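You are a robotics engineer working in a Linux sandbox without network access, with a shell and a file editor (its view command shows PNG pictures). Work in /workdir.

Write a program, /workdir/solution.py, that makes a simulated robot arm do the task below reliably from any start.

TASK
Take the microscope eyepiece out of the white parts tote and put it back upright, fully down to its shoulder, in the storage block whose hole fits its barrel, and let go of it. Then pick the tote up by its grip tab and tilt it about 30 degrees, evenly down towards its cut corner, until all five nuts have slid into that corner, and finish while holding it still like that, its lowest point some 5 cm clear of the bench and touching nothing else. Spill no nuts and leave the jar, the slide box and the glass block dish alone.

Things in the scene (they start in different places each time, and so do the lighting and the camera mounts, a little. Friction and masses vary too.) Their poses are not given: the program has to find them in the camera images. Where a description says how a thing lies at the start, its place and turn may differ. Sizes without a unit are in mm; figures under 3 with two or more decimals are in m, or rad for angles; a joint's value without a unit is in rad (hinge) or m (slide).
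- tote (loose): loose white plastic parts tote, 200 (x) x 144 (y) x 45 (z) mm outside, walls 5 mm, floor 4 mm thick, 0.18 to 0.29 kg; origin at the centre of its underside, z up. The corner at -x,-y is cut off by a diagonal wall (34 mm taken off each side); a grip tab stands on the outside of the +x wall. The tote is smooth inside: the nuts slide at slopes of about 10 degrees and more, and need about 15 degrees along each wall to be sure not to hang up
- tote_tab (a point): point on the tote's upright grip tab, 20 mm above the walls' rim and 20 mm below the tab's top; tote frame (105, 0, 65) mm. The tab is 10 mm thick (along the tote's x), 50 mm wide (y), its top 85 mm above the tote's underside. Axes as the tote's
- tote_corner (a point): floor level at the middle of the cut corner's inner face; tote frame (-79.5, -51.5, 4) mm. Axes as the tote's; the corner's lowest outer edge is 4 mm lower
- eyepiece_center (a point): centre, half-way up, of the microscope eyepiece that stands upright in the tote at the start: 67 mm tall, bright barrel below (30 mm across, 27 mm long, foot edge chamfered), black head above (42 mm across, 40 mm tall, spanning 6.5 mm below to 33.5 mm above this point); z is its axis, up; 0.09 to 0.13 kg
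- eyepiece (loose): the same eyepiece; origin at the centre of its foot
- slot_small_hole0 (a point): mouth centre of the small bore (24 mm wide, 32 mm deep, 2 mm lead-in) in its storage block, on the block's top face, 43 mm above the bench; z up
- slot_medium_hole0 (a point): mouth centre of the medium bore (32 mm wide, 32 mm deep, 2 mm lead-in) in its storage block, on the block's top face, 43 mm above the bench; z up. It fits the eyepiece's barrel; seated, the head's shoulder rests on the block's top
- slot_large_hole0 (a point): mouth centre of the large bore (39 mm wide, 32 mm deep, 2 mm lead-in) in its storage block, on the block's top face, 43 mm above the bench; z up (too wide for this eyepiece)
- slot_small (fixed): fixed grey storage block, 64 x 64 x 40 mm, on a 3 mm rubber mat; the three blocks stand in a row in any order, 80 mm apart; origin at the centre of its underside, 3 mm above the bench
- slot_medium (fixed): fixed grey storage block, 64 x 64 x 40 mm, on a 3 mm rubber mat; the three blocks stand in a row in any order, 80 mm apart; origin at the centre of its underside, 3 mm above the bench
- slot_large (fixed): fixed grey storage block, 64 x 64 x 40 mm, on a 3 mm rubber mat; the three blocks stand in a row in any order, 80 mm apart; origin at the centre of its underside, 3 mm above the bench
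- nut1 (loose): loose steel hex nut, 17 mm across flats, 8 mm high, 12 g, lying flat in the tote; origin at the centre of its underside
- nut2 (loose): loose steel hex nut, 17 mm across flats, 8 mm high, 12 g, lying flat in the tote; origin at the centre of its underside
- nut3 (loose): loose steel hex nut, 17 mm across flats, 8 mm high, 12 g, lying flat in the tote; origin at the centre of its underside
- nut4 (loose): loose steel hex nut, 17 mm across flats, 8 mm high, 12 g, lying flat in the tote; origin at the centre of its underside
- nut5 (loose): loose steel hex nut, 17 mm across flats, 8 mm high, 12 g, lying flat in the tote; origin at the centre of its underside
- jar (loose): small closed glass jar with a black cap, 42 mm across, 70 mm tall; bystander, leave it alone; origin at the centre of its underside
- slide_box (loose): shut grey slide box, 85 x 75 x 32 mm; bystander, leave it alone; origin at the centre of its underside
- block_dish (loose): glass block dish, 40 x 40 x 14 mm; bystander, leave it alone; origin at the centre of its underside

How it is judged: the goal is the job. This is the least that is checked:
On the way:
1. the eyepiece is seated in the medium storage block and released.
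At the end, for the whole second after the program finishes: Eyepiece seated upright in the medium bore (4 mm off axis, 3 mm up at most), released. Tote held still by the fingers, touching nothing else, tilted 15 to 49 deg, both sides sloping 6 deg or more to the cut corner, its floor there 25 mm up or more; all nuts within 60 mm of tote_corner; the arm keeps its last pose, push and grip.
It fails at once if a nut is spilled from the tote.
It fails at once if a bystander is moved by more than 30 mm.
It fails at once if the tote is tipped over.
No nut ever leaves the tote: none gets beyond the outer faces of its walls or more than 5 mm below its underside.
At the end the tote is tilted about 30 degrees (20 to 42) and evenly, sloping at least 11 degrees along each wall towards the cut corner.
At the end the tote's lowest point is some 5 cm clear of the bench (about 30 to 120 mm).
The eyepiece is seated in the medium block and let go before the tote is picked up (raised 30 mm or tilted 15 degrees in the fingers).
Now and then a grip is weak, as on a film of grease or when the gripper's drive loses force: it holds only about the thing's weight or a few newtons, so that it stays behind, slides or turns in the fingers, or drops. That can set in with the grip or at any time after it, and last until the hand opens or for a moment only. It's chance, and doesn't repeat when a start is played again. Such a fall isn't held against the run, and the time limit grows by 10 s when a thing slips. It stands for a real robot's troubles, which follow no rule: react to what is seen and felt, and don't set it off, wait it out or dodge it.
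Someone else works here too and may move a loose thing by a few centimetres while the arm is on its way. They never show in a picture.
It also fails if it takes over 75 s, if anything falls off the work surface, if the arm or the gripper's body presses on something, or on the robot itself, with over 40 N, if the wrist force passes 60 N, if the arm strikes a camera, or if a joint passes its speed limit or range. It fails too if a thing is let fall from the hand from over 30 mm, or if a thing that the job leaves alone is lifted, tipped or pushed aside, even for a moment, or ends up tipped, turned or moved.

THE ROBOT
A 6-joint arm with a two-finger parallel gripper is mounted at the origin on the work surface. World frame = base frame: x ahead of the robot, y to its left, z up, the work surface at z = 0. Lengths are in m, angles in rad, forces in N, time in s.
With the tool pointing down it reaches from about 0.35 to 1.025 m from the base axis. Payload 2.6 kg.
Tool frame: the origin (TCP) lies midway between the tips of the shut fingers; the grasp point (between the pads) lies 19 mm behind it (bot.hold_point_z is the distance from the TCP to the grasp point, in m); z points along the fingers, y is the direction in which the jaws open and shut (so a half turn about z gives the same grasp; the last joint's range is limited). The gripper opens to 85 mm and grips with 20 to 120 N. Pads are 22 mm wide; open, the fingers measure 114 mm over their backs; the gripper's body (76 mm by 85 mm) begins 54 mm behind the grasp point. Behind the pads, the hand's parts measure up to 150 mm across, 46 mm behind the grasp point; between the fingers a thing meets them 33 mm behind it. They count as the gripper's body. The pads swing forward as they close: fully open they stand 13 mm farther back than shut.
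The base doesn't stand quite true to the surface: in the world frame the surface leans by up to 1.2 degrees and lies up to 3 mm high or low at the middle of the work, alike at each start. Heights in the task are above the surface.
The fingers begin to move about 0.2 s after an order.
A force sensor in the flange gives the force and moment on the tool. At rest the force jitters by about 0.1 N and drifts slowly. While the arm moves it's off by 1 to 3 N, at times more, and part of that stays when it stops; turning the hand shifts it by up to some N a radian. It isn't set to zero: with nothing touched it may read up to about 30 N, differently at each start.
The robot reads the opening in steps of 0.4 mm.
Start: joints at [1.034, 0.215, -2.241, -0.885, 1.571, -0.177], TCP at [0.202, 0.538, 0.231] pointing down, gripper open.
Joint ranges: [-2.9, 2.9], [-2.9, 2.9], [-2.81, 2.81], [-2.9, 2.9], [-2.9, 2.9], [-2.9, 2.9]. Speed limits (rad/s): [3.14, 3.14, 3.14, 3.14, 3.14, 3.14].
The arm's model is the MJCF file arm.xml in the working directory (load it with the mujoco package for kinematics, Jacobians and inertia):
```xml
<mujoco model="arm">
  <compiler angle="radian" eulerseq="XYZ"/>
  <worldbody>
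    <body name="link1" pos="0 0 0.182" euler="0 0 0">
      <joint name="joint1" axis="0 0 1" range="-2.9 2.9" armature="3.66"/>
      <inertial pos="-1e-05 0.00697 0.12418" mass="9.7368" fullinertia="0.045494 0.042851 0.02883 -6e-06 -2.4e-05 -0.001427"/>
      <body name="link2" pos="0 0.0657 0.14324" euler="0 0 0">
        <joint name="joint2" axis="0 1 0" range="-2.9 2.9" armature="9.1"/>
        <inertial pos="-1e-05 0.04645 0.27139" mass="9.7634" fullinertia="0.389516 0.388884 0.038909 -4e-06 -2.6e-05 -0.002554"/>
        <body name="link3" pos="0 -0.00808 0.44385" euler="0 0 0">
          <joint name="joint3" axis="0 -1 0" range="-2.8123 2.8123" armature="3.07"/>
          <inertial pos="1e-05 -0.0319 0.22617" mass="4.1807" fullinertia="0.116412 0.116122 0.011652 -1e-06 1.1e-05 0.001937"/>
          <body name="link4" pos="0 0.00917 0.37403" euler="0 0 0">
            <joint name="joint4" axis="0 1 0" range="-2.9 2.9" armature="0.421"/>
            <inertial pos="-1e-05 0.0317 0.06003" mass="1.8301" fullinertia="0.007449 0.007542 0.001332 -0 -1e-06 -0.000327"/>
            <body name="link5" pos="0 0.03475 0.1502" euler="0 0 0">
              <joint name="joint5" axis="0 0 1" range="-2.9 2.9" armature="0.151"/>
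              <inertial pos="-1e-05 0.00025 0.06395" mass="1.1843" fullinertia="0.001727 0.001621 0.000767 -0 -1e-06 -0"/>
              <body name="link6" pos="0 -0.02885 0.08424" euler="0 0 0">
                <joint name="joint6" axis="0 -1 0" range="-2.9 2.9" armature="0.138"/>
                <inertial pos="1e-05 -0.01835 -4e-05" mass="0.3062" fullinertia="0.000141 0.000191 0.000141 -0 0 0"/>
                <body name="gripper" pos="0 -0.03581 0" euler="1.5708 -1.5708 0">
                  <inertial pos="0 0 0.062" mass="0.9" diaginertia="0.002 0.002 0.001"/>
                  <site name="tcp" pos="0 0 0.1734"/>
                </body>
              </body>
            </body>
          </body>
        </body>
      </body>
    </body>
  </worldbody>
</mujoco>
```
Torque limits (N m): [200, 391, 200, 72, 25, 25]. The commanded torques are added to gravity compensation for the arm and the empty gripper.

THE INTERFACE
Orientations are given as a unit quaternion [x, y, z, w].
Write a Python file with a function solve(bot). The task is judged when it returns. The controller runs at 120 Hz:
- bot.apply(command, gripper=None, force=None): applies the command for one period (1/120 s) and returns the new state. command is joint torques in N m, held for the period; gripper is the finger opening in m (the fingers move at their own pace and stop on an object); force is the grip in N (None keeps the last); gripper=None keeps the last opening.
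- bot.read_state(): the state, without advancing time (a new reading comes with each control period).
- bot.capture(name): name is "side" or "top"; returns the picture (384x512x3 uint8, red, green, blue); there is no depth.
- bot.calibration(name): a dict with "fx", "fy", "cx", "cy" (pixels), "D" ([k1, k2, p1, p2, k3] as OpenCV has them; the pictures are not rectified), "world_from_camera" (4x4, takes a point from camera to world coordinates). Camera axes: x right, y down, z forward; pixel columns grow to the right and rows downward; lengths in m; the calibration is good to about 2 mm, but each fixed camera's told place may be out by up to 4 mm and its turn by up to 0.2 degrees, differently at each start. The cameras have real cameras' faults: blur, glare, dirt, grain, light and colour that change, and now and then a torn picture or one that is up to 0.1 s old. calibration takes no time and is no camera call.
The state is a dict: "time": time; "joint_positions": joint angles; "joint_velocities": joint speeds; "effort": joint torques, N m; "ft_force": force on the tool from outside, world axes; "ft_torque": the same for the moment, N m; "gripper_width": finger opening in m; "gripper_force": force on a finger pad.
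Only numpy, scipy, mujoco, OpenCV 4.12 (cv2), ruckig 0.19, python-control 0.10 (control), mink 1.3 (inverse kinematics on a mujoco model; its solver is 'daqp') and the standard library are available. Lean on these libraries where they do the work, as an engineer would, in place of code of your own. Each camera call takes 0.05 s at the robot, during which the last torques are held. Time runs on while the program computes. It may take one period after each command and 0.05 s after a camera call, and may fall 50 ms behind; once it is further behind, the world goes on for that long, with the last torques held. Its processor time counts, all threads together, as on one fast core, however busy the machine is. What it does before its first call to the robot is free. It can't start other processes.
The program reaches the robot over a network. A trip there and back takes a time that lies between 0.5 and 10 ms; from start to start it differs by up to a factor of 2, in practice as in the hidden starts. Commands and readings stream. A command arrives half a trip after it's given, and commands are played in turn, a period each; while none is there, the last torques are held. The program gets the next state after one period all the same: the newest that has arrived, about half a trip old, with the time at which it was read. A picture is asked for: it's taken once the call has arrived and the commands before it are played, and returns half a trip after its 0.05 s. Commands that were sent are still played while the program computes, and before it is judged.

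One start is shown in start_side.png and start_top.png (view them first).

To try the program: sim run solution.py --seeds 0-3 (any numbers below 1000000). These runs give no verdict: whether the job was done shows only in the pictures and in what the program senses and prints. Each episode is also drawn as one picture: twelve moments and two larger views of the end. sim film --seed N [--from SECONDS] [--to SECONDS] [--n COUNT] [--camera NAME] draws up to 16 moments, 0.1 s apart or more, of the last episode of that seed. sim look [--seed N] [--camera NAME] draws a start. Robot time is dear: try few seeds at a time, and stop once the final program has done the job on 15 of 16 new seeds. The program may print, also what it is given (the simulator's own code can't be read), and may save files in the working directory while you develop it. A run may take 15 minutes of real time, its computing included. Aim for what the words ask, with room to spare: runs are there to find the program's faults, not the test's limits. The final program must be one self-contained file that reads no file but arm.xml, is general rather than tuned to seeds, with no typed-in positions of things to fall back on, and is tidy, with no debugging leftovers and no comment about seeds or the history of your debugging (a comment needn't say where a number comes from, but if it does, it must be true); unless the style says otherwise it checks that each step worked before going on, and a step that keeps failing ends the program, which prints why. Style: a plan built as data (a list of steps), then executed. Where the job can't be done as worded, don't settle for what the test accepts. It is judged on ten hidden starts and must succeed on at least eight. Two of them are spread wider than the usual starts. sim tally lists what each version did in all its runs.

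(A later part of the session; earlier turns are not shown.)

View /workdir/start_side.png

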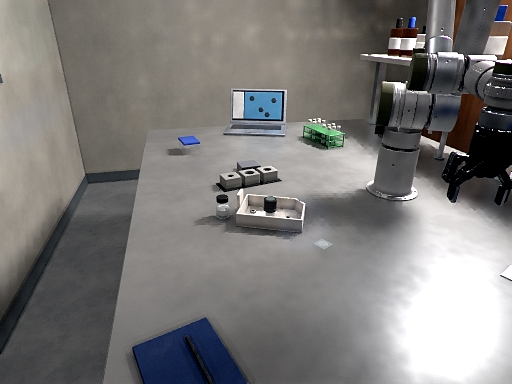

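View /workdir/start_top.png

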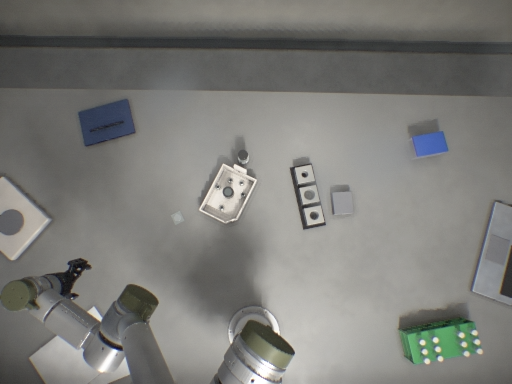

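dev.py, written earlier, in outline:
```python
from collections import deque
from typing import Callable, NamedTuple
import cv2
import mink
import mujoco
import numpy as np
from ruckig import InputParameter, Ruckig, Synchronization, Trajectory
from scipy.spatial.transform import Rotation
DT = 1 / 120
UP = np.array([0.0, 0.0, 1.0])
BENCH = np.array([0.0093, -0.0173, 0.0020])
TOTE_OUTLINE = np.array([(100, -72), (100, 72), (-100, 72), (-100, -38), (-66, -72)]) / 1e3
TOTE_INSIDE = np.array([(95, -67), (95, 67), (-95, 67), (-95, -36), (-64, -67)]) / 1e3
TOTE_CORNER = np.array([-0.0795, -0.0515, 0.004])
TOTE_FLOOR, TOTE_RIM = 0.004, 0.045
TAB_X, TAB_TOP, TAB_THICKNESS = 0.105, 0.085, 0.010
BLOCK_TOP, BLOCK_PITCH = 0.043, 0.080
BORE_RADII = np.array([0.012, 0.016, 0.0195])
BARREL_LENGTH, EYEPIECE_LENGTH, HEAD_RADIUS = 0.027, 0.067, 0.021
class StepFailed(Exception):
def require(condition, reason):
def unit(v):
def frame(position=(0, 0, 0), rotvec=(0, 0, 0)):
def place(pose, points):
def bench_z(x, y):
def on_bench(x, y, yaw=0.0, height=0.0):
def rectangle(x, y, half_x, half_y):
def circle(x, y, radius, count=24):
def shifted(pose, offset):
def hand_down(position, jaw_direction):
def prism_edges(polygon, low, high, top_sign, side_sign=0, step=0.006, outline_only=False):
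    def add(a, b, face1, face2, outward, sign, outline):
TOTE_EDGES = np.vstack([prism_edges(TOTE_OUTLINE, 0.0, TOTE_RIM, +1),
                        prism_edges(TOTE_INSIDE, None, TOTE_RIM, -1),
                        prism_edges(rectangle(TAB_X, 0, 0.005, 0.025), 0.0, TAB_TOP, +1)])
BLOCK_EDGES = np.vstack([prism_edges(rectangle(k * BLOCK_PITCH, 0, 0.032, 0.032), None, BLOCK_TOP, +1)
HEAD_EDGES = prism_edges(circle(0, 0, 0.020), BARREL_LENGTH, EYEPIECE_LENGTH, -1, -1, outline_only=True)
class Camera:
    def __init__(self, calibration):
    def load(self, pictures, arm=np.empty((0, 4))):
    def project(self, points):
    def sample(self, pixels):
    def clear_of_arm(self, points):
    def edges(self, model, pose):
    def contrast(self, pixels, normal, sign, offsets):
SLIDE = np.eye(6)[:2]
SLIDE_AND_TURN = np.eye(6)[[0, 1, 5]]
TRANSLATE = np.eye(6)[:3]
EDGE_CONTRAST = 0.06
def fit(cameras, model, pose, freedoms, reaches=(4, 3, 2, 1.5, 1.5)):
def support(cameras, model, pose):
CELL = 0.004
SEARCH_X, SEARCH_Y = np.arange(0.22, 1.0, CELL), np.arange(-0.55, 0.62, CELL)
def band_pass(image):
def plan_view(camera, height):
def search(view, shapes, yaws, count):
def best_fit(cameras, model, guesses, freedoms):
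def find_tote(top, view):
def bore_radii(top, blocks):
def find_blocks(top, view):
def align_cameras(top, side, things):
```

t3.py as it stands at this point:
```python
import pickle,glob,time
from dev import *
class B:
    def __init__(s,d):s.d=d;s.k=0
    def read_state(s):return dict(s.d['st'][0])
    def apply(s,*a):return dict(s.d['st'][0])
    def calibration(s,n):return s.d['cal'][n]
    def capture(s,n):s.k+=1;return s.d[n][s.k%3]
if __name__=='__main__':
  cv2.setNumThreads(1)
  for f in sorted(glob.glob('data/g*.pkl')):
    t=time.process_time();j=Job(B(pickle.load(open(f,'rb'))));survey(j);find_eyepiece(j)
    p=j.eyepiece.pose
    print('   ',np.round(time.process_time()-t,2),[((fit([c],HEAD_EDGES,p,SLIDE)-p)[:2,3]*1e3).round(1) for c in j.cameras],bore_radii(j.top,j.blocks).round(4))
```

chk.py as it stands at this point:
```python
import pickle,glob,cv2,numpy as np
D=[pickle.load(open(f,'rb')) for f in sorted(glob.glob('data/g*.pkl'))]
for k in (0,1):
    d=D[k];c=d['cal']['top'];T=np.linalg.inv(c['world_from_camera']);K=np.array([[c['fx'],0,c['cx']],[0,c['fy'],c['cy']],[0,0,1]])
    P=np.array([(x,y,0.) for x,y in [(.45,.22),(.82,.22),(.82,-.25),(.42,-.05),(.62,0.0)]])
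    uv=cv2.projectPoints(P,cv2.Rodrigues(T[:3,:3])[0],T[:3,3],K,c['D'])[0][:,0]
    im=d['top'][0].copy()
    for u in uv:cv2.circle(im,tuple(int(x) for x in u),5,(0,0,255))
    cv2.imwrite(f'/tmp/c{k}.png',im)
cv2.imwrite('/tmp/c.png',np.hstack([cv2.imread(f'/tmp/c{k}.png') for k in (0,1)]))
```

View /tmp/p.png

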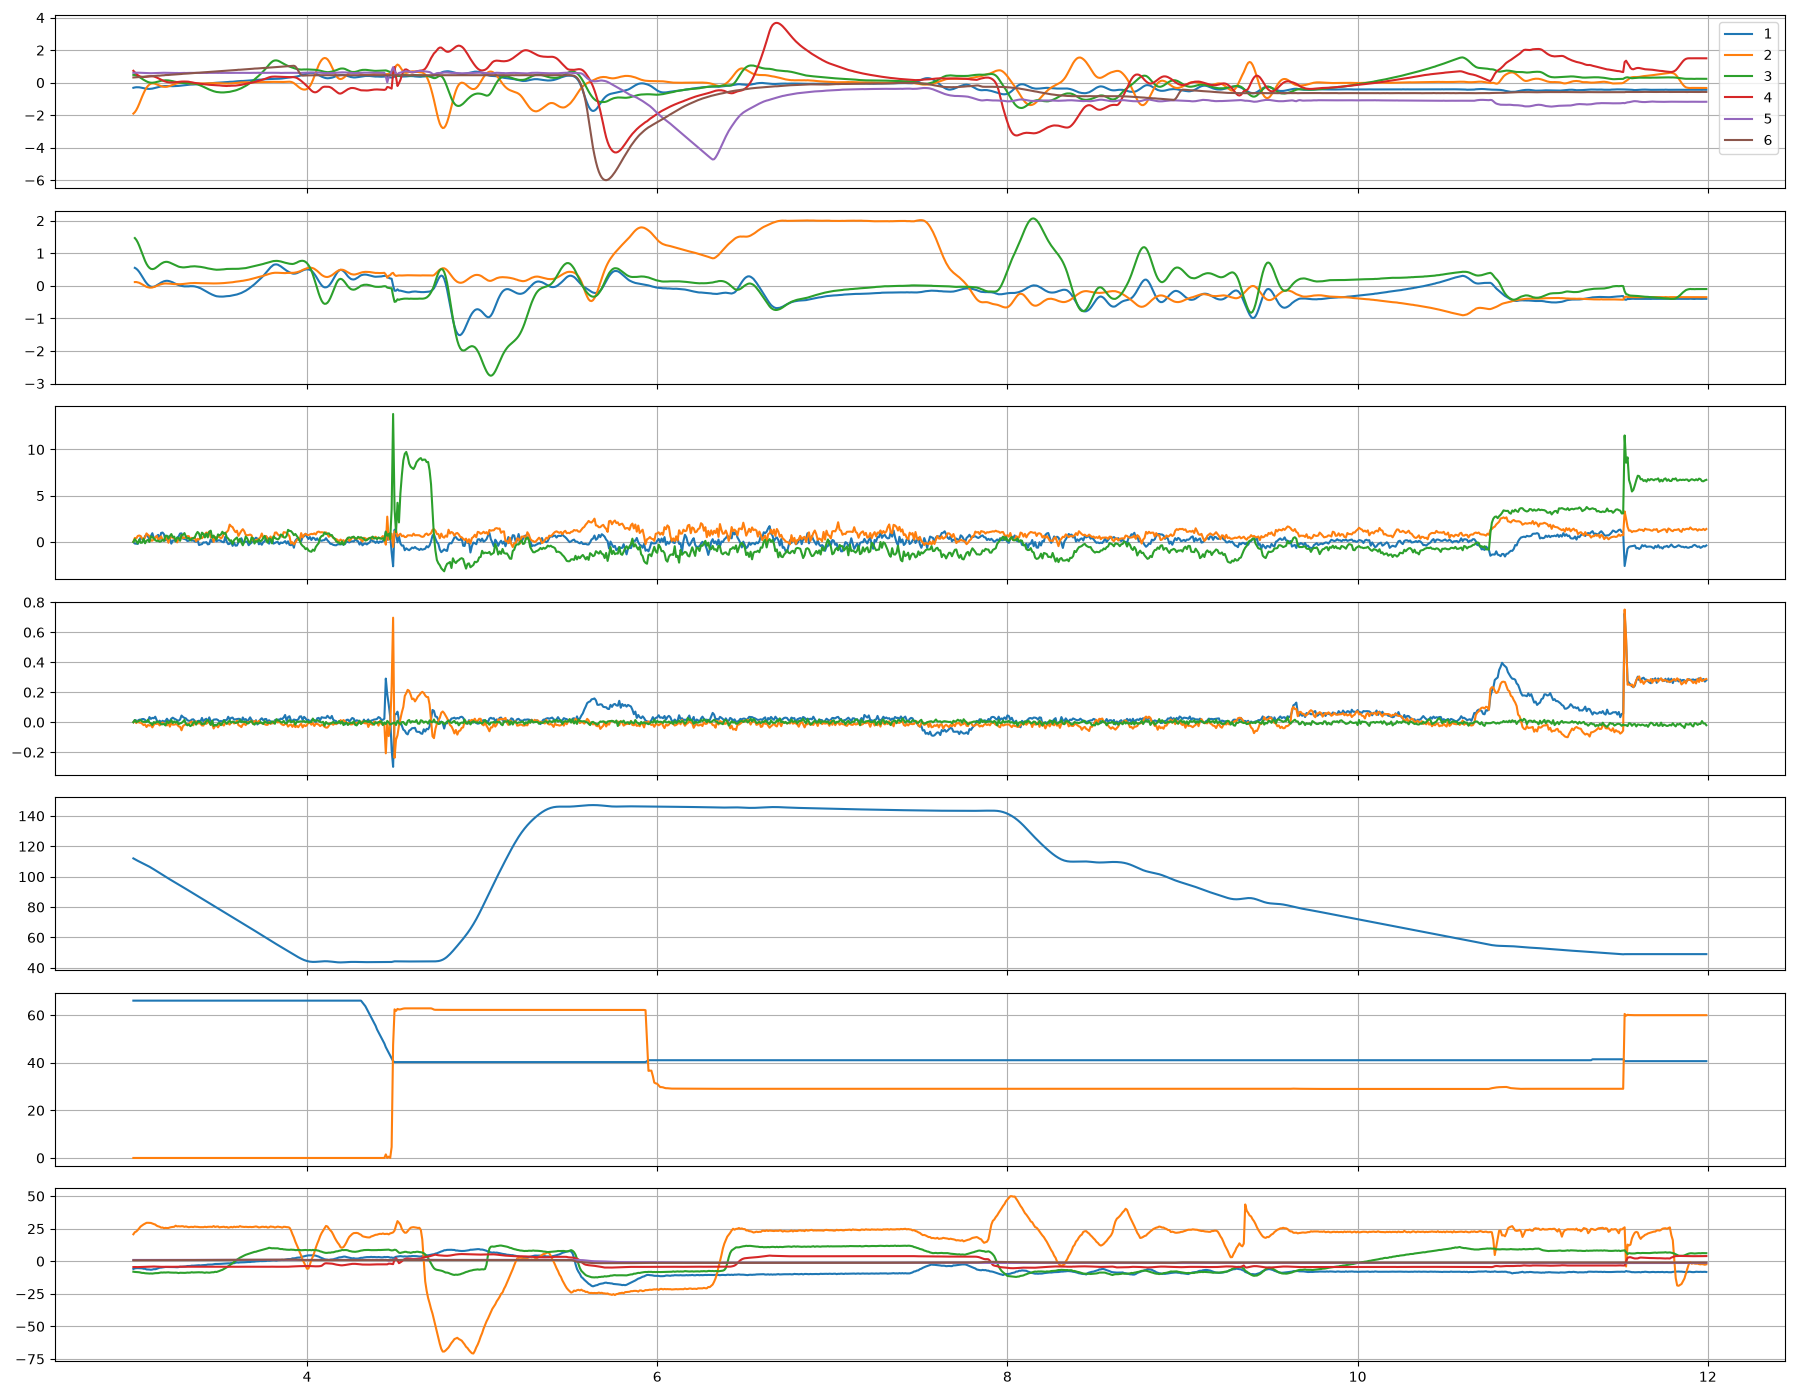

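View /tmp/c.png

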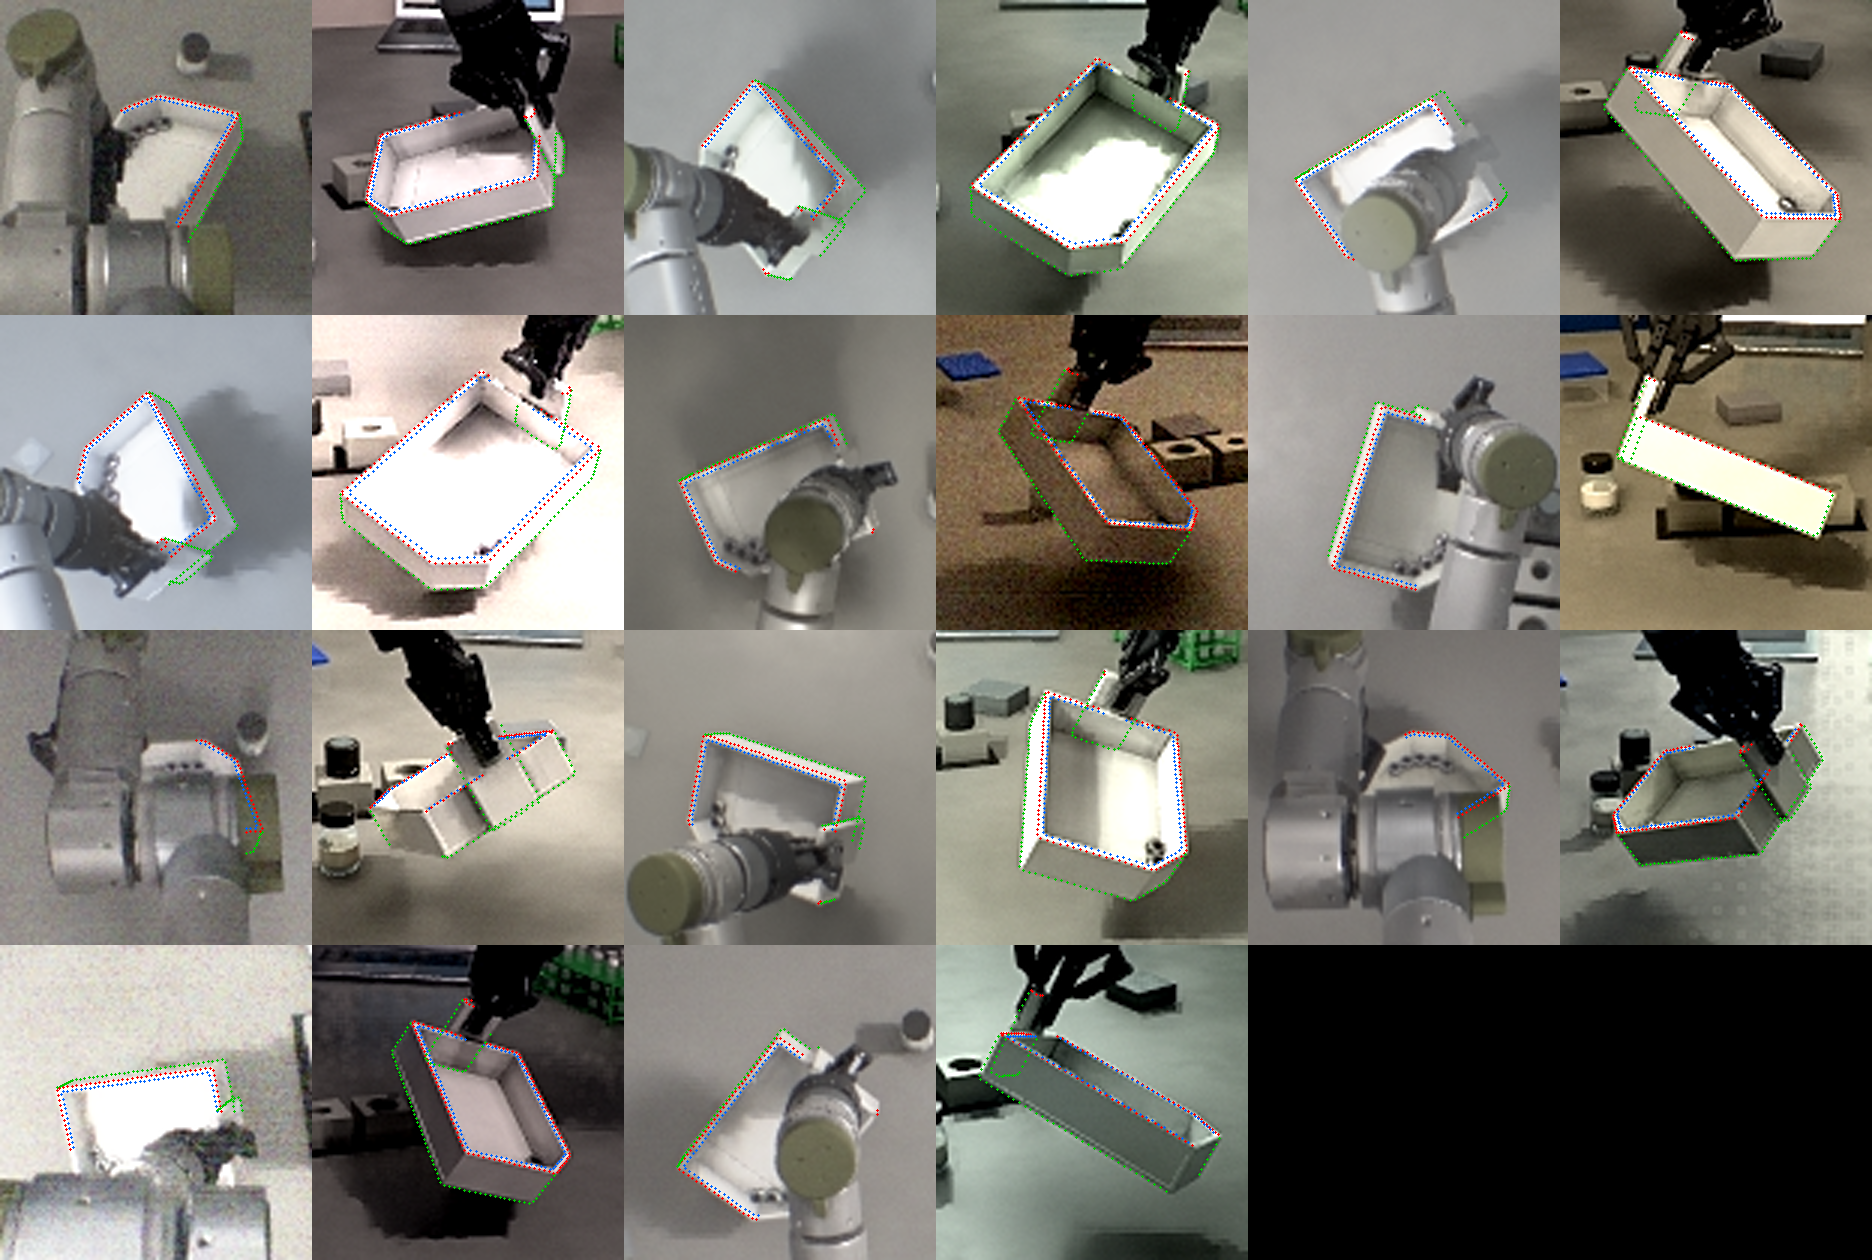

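```bash
cd /workdir; cat > t5.py <<'E'
from dev import *
import pickle,glob
A=Arm();home=np.array([1.034,.22,-2.246,-.881,1.571,-.177])
for z in(.05,.085,.125,.145,.2,.25):
    o=[]
    for r in(.32,.34,.35,.36,.37,.38,.39,.4,.42):
        P=hand_down((r,0,z),np.array([1.,0,0]));g=np.r_[0,home[1:5],0]
        if A.forward(g)[:3,1]@P[:3,1]<0:P=P@frame(rotvec=np.pi*UP)
        q=A.inverse(P,g,40);o.append(round(q[2],2))
    print(z,np.array(o),q.round(2))
from t3 import B
import io,contextlib
for f in sorted(glob.glob('data/g*.pkl')):
    j=Job(B(pickle.load(open(f,'rb'))))
    with contextlib.redirect_stdout(io.StringIO()):survey(j)
    T=j.tote.pose;t=place(T,(.105,0,0));print(T[:2,3].round(2),round(np.degrees(np.arctan2(T[1,0],T[0,0]))),'tab r',np.hypot(*t[:2]).round(3),'bore r',np.hypot(*j.bore[:2]).round(3),j.blocks[:2,3].round(2))
E
python t5.py
```

```text
0.05 [-3.04 -2.97 -2.93 -2.9  -2.87 -2.84 -2.81 -2.79 -2.73] [-0.24  0.78 -2.73 -1.92  1.57  1.33]
0.085 [-3.09 -2.99 -2.95 -2.92 -2.88 -2.85 -2.82 -2.8  -2.74] [-0.24  0.59 -2.74 -1.74  1.57  1.33]
0.125 [-3.02 -2.95 -2.92 -2.89 -2.86 -2.84 -2.81 -2.78 -2.73] [-0.24  0.36 -2.73 -1.5   1.57  1.33]
0.145 [-2.98 -2.92 -2.9  -2.87 -2.84 -2.82 -2.79 -2.76 -2.71] [-0.24  0.25 -2.71 -1.37  1.57  1.33]
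0.2 [-2.85 -2.81 -2.79 -2.78 -2.75 -2.73 -2.71 -2.69 -2.64] [-0.24 -0.01 -2.64 -1.05  1.57  1.33]
0.25 [-2.73 -2.7  -2.69 -2.67 -2.65 -2.64 -2.62 -2.6  -2.56] [-0.24 -0.19 -2.56 -0.79  1.57  1.33]
[0.59 0.17] -138 tab r 0.517 bore r 0.453 [ 0.5  -0.19]
[0.58 0.22] -62 tab r 0.64 bore r 0.602 [ 0.57 -0.2 ]
[0.61 0.09] -15 tab r 0.711 bore r 0.617 [ 0.53 -0.08]
[0.55 0.02] 158 tab r 0.459 bore r 0.544 [ 0.56 -0.24]
[0.64 0.04] -68 tab r 0.68 bore r 0.594 [ 0.47 -0.23]
[0.49 0.2 ] -148 tab r 0.432 bore r 0.607 [ 0.59 -0.14]
[0.6  0.13] 105 tab r 0.614 bore r 0.708 [ 0.61 -0.14]
[0.46 0.17] -106 tab r 0.436 bore r 0.565 [ 0.57 -0.28]
[0.58 0.07] 132 tab r 0.535 bore r 0.666 [ 0.53 -0.25]
[0.48 0.09] -84 tab r 0.494 bore r 0.47 [ 0.53 -0.14]
[0.58 0.03] -85 tab r 0.595 bore r 0.606 [ 0.58 -0.18]
[0.53 0.06] -83 tab r 0.547 bore r 0.607 [ 0.59 -0.13]
[0.56 0.21] -38 tab r 0.657 bore r 0.567 [ 0.63 -0.12]
[0.46 0.28] 149 tab r 0.498 bore r 0.676 [ 0.55 -0.25]
[0.51 0.11] -1 tab r 0.623 bore r 0.647 [ 0.47 -0.36]
[0.53 0.09] -95 tab r 0.517 bore r 0.58 [ 0.56 -0.13]
[0.54 0.19] 161 tab r 0.496 bore r 0.539 [ 0.58 -0.18]
[0.6  0.08] 67 tab r 0.667 bore r 0.581 [ 0.44 -0.28]
[0.54 0.2 ] 2 tab r 0.68 bore r 0.571 [ 0.56 -0.29]
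[0.54 0.07] -3 tab r 0.644 bore r 0.442 [ 0.47 -0.21]
[0.49 0.2 ] -38 tab r 0.584 bore r 0.5 [ 0.51 -0.26]
[0.58 0.13] -77 tab r 0.606 bore r 0.696 [ 0.57 -0.25]
[0.54 0.09] 82 tab r 0.59 bore r 0.437 [ 0.49 -0.14]
[0.52 0.18] -92 tab r 0.526 bore r 0.466 [ 0.53 -0.09]
```

```bash
cd /workdir; cat > drop.txt <<'E'

def _drop(job):
    arm=job.arm;r=np.random.default_rng();t0=arm.state['time']+r.uniform(0.1,2.2)
    def u():
        if arm.state['time']>t0 and arm.opening==0: arm.opening=0.046;print('DROP',arm.state['time'],arm.pose[:3,3].round(3))
        return False
    arm.rise_to(TRAVEL_HEIGHT,until=u);arm.move(over_bore(job,0.062),until=u);arm.move(over_bore(job,0.028),until=u);arm.wait(.5,u)
PLAN[4:]=[Step('drop',_drop,back_off,'drop'),Step('s2',survey,back_off,'s2')]
E
cat dev.py drop.txt wrap.txt | sed 's#data/r{#data/d{#' > run_drop.py; sim run run_drop.py --seeds 13-20 | grep -E "seed.*ran|DROP|pkl|moved"; cat > sd.py <<'E'
import glob,pickle,cv2,numpy as np
o=[]
for f in sorted(glob.glob('data/d*.pkl')):
    D=pickle.load(open(f,'rb'));I=D['ims'][-6:]
    o.append(np.hstack([cv2.resize(np.uint8(np.median([i[2] for i in I if i[0]==n],0))[b[1]:b[3],b[0]:b[2],::-1],None,fx=2.6,fy=2.6,interpolation=cv2.INTER_CUBIC) for n,b in(('top',(160,120,340,250)),('side',(170,140,350,270)))]))
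cv2.imwrite('/tmp/c.png',np.vstack([np.hstack(o[i:i+2]) for i in range(0,len(o),2)]))
E
python sd.py
```

View /tmp/c.png

```text
seed 13: ran (13.43 s, 0.88 s of it while the program computed)
    data/d8743179107.pkl
    DROP 4.8417 [0.501 0.269 0.063]
seed 14: ran (13.8 s, 0.62 s of it while the program computed)
    data/d8743172888.pkl
    DROP 5.9417 [0.534 0.103 0.146]
seed 15: ran (12.48 s, 0.91 s of it while the program computed)
    data/d8743201817.pkl
    DROP 6.7833 [ 0.565 -0.127  0.142]
seed 16: ran (13.2 s, 1.03 s of it while the program computed)
    data/d8743186142.pkl
    DROP 5.1583 [0.541 0.2   0.104]
seed 17: ran (12.65 s, 0.53 s of it while the program computed)
    data/d8811620266.pkl
    DROP 4.9667 [0.608 0.052 0.082]
seed 18: ran (13.92 s, 0.61 s of it while the program computed)
    data/d8812231348.pkl
    DROP 6.7167 [ 0.512 -0.021  0.145]
seed 19: ran (13.44 s, 0.82 s of it while the program computed)
    data/d8812205951.pkl
    DROP 5.7167 [0.568 0.079 0.131]
seed 20: ran (13.33 s, 0.78 s of it while the program computed)
    data/d8828193694.pkl
    DROP 5.05 [0.468 0.209 0.101]
```

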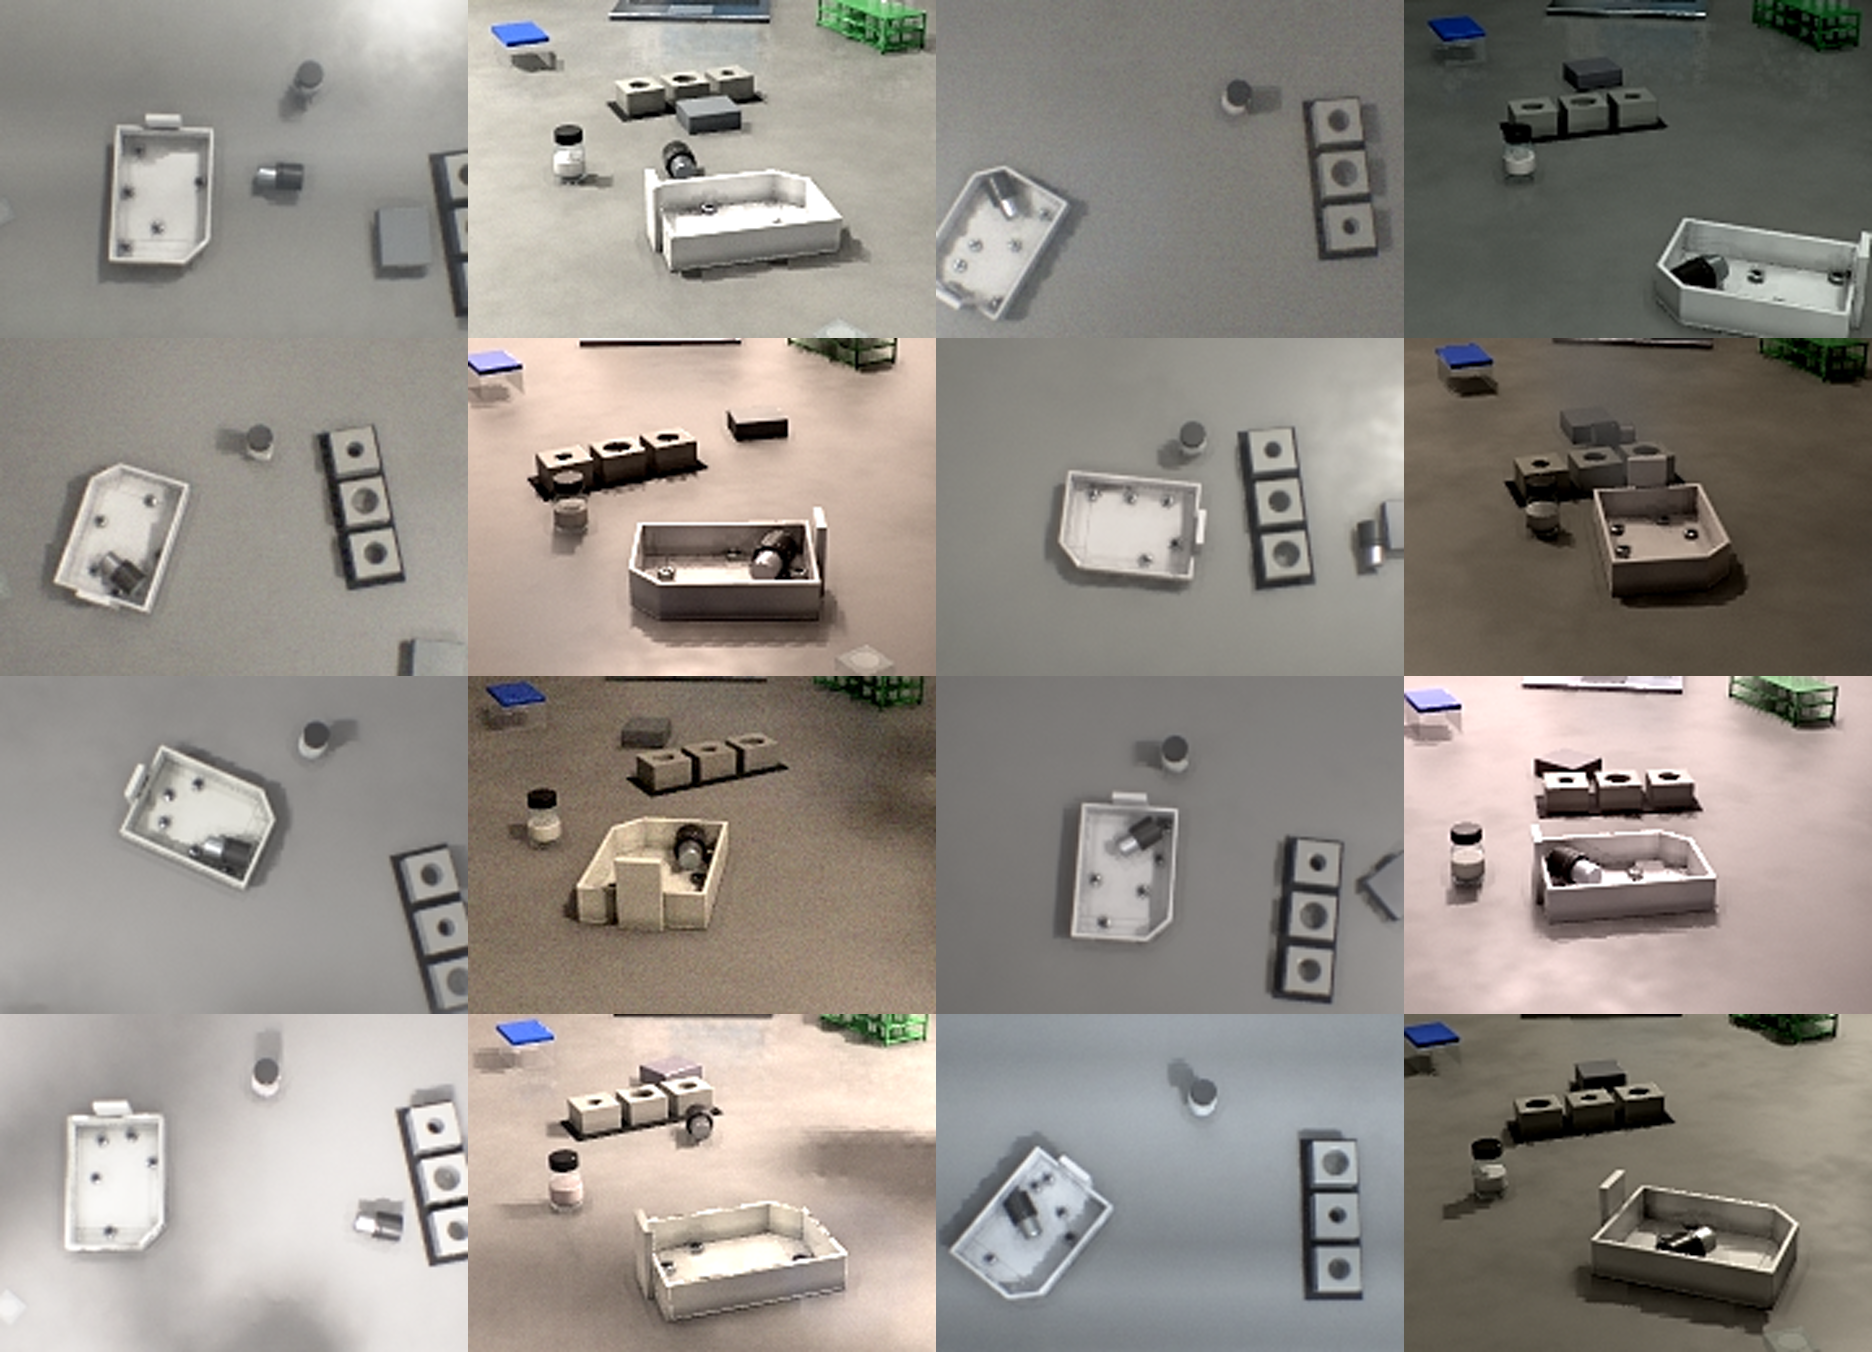

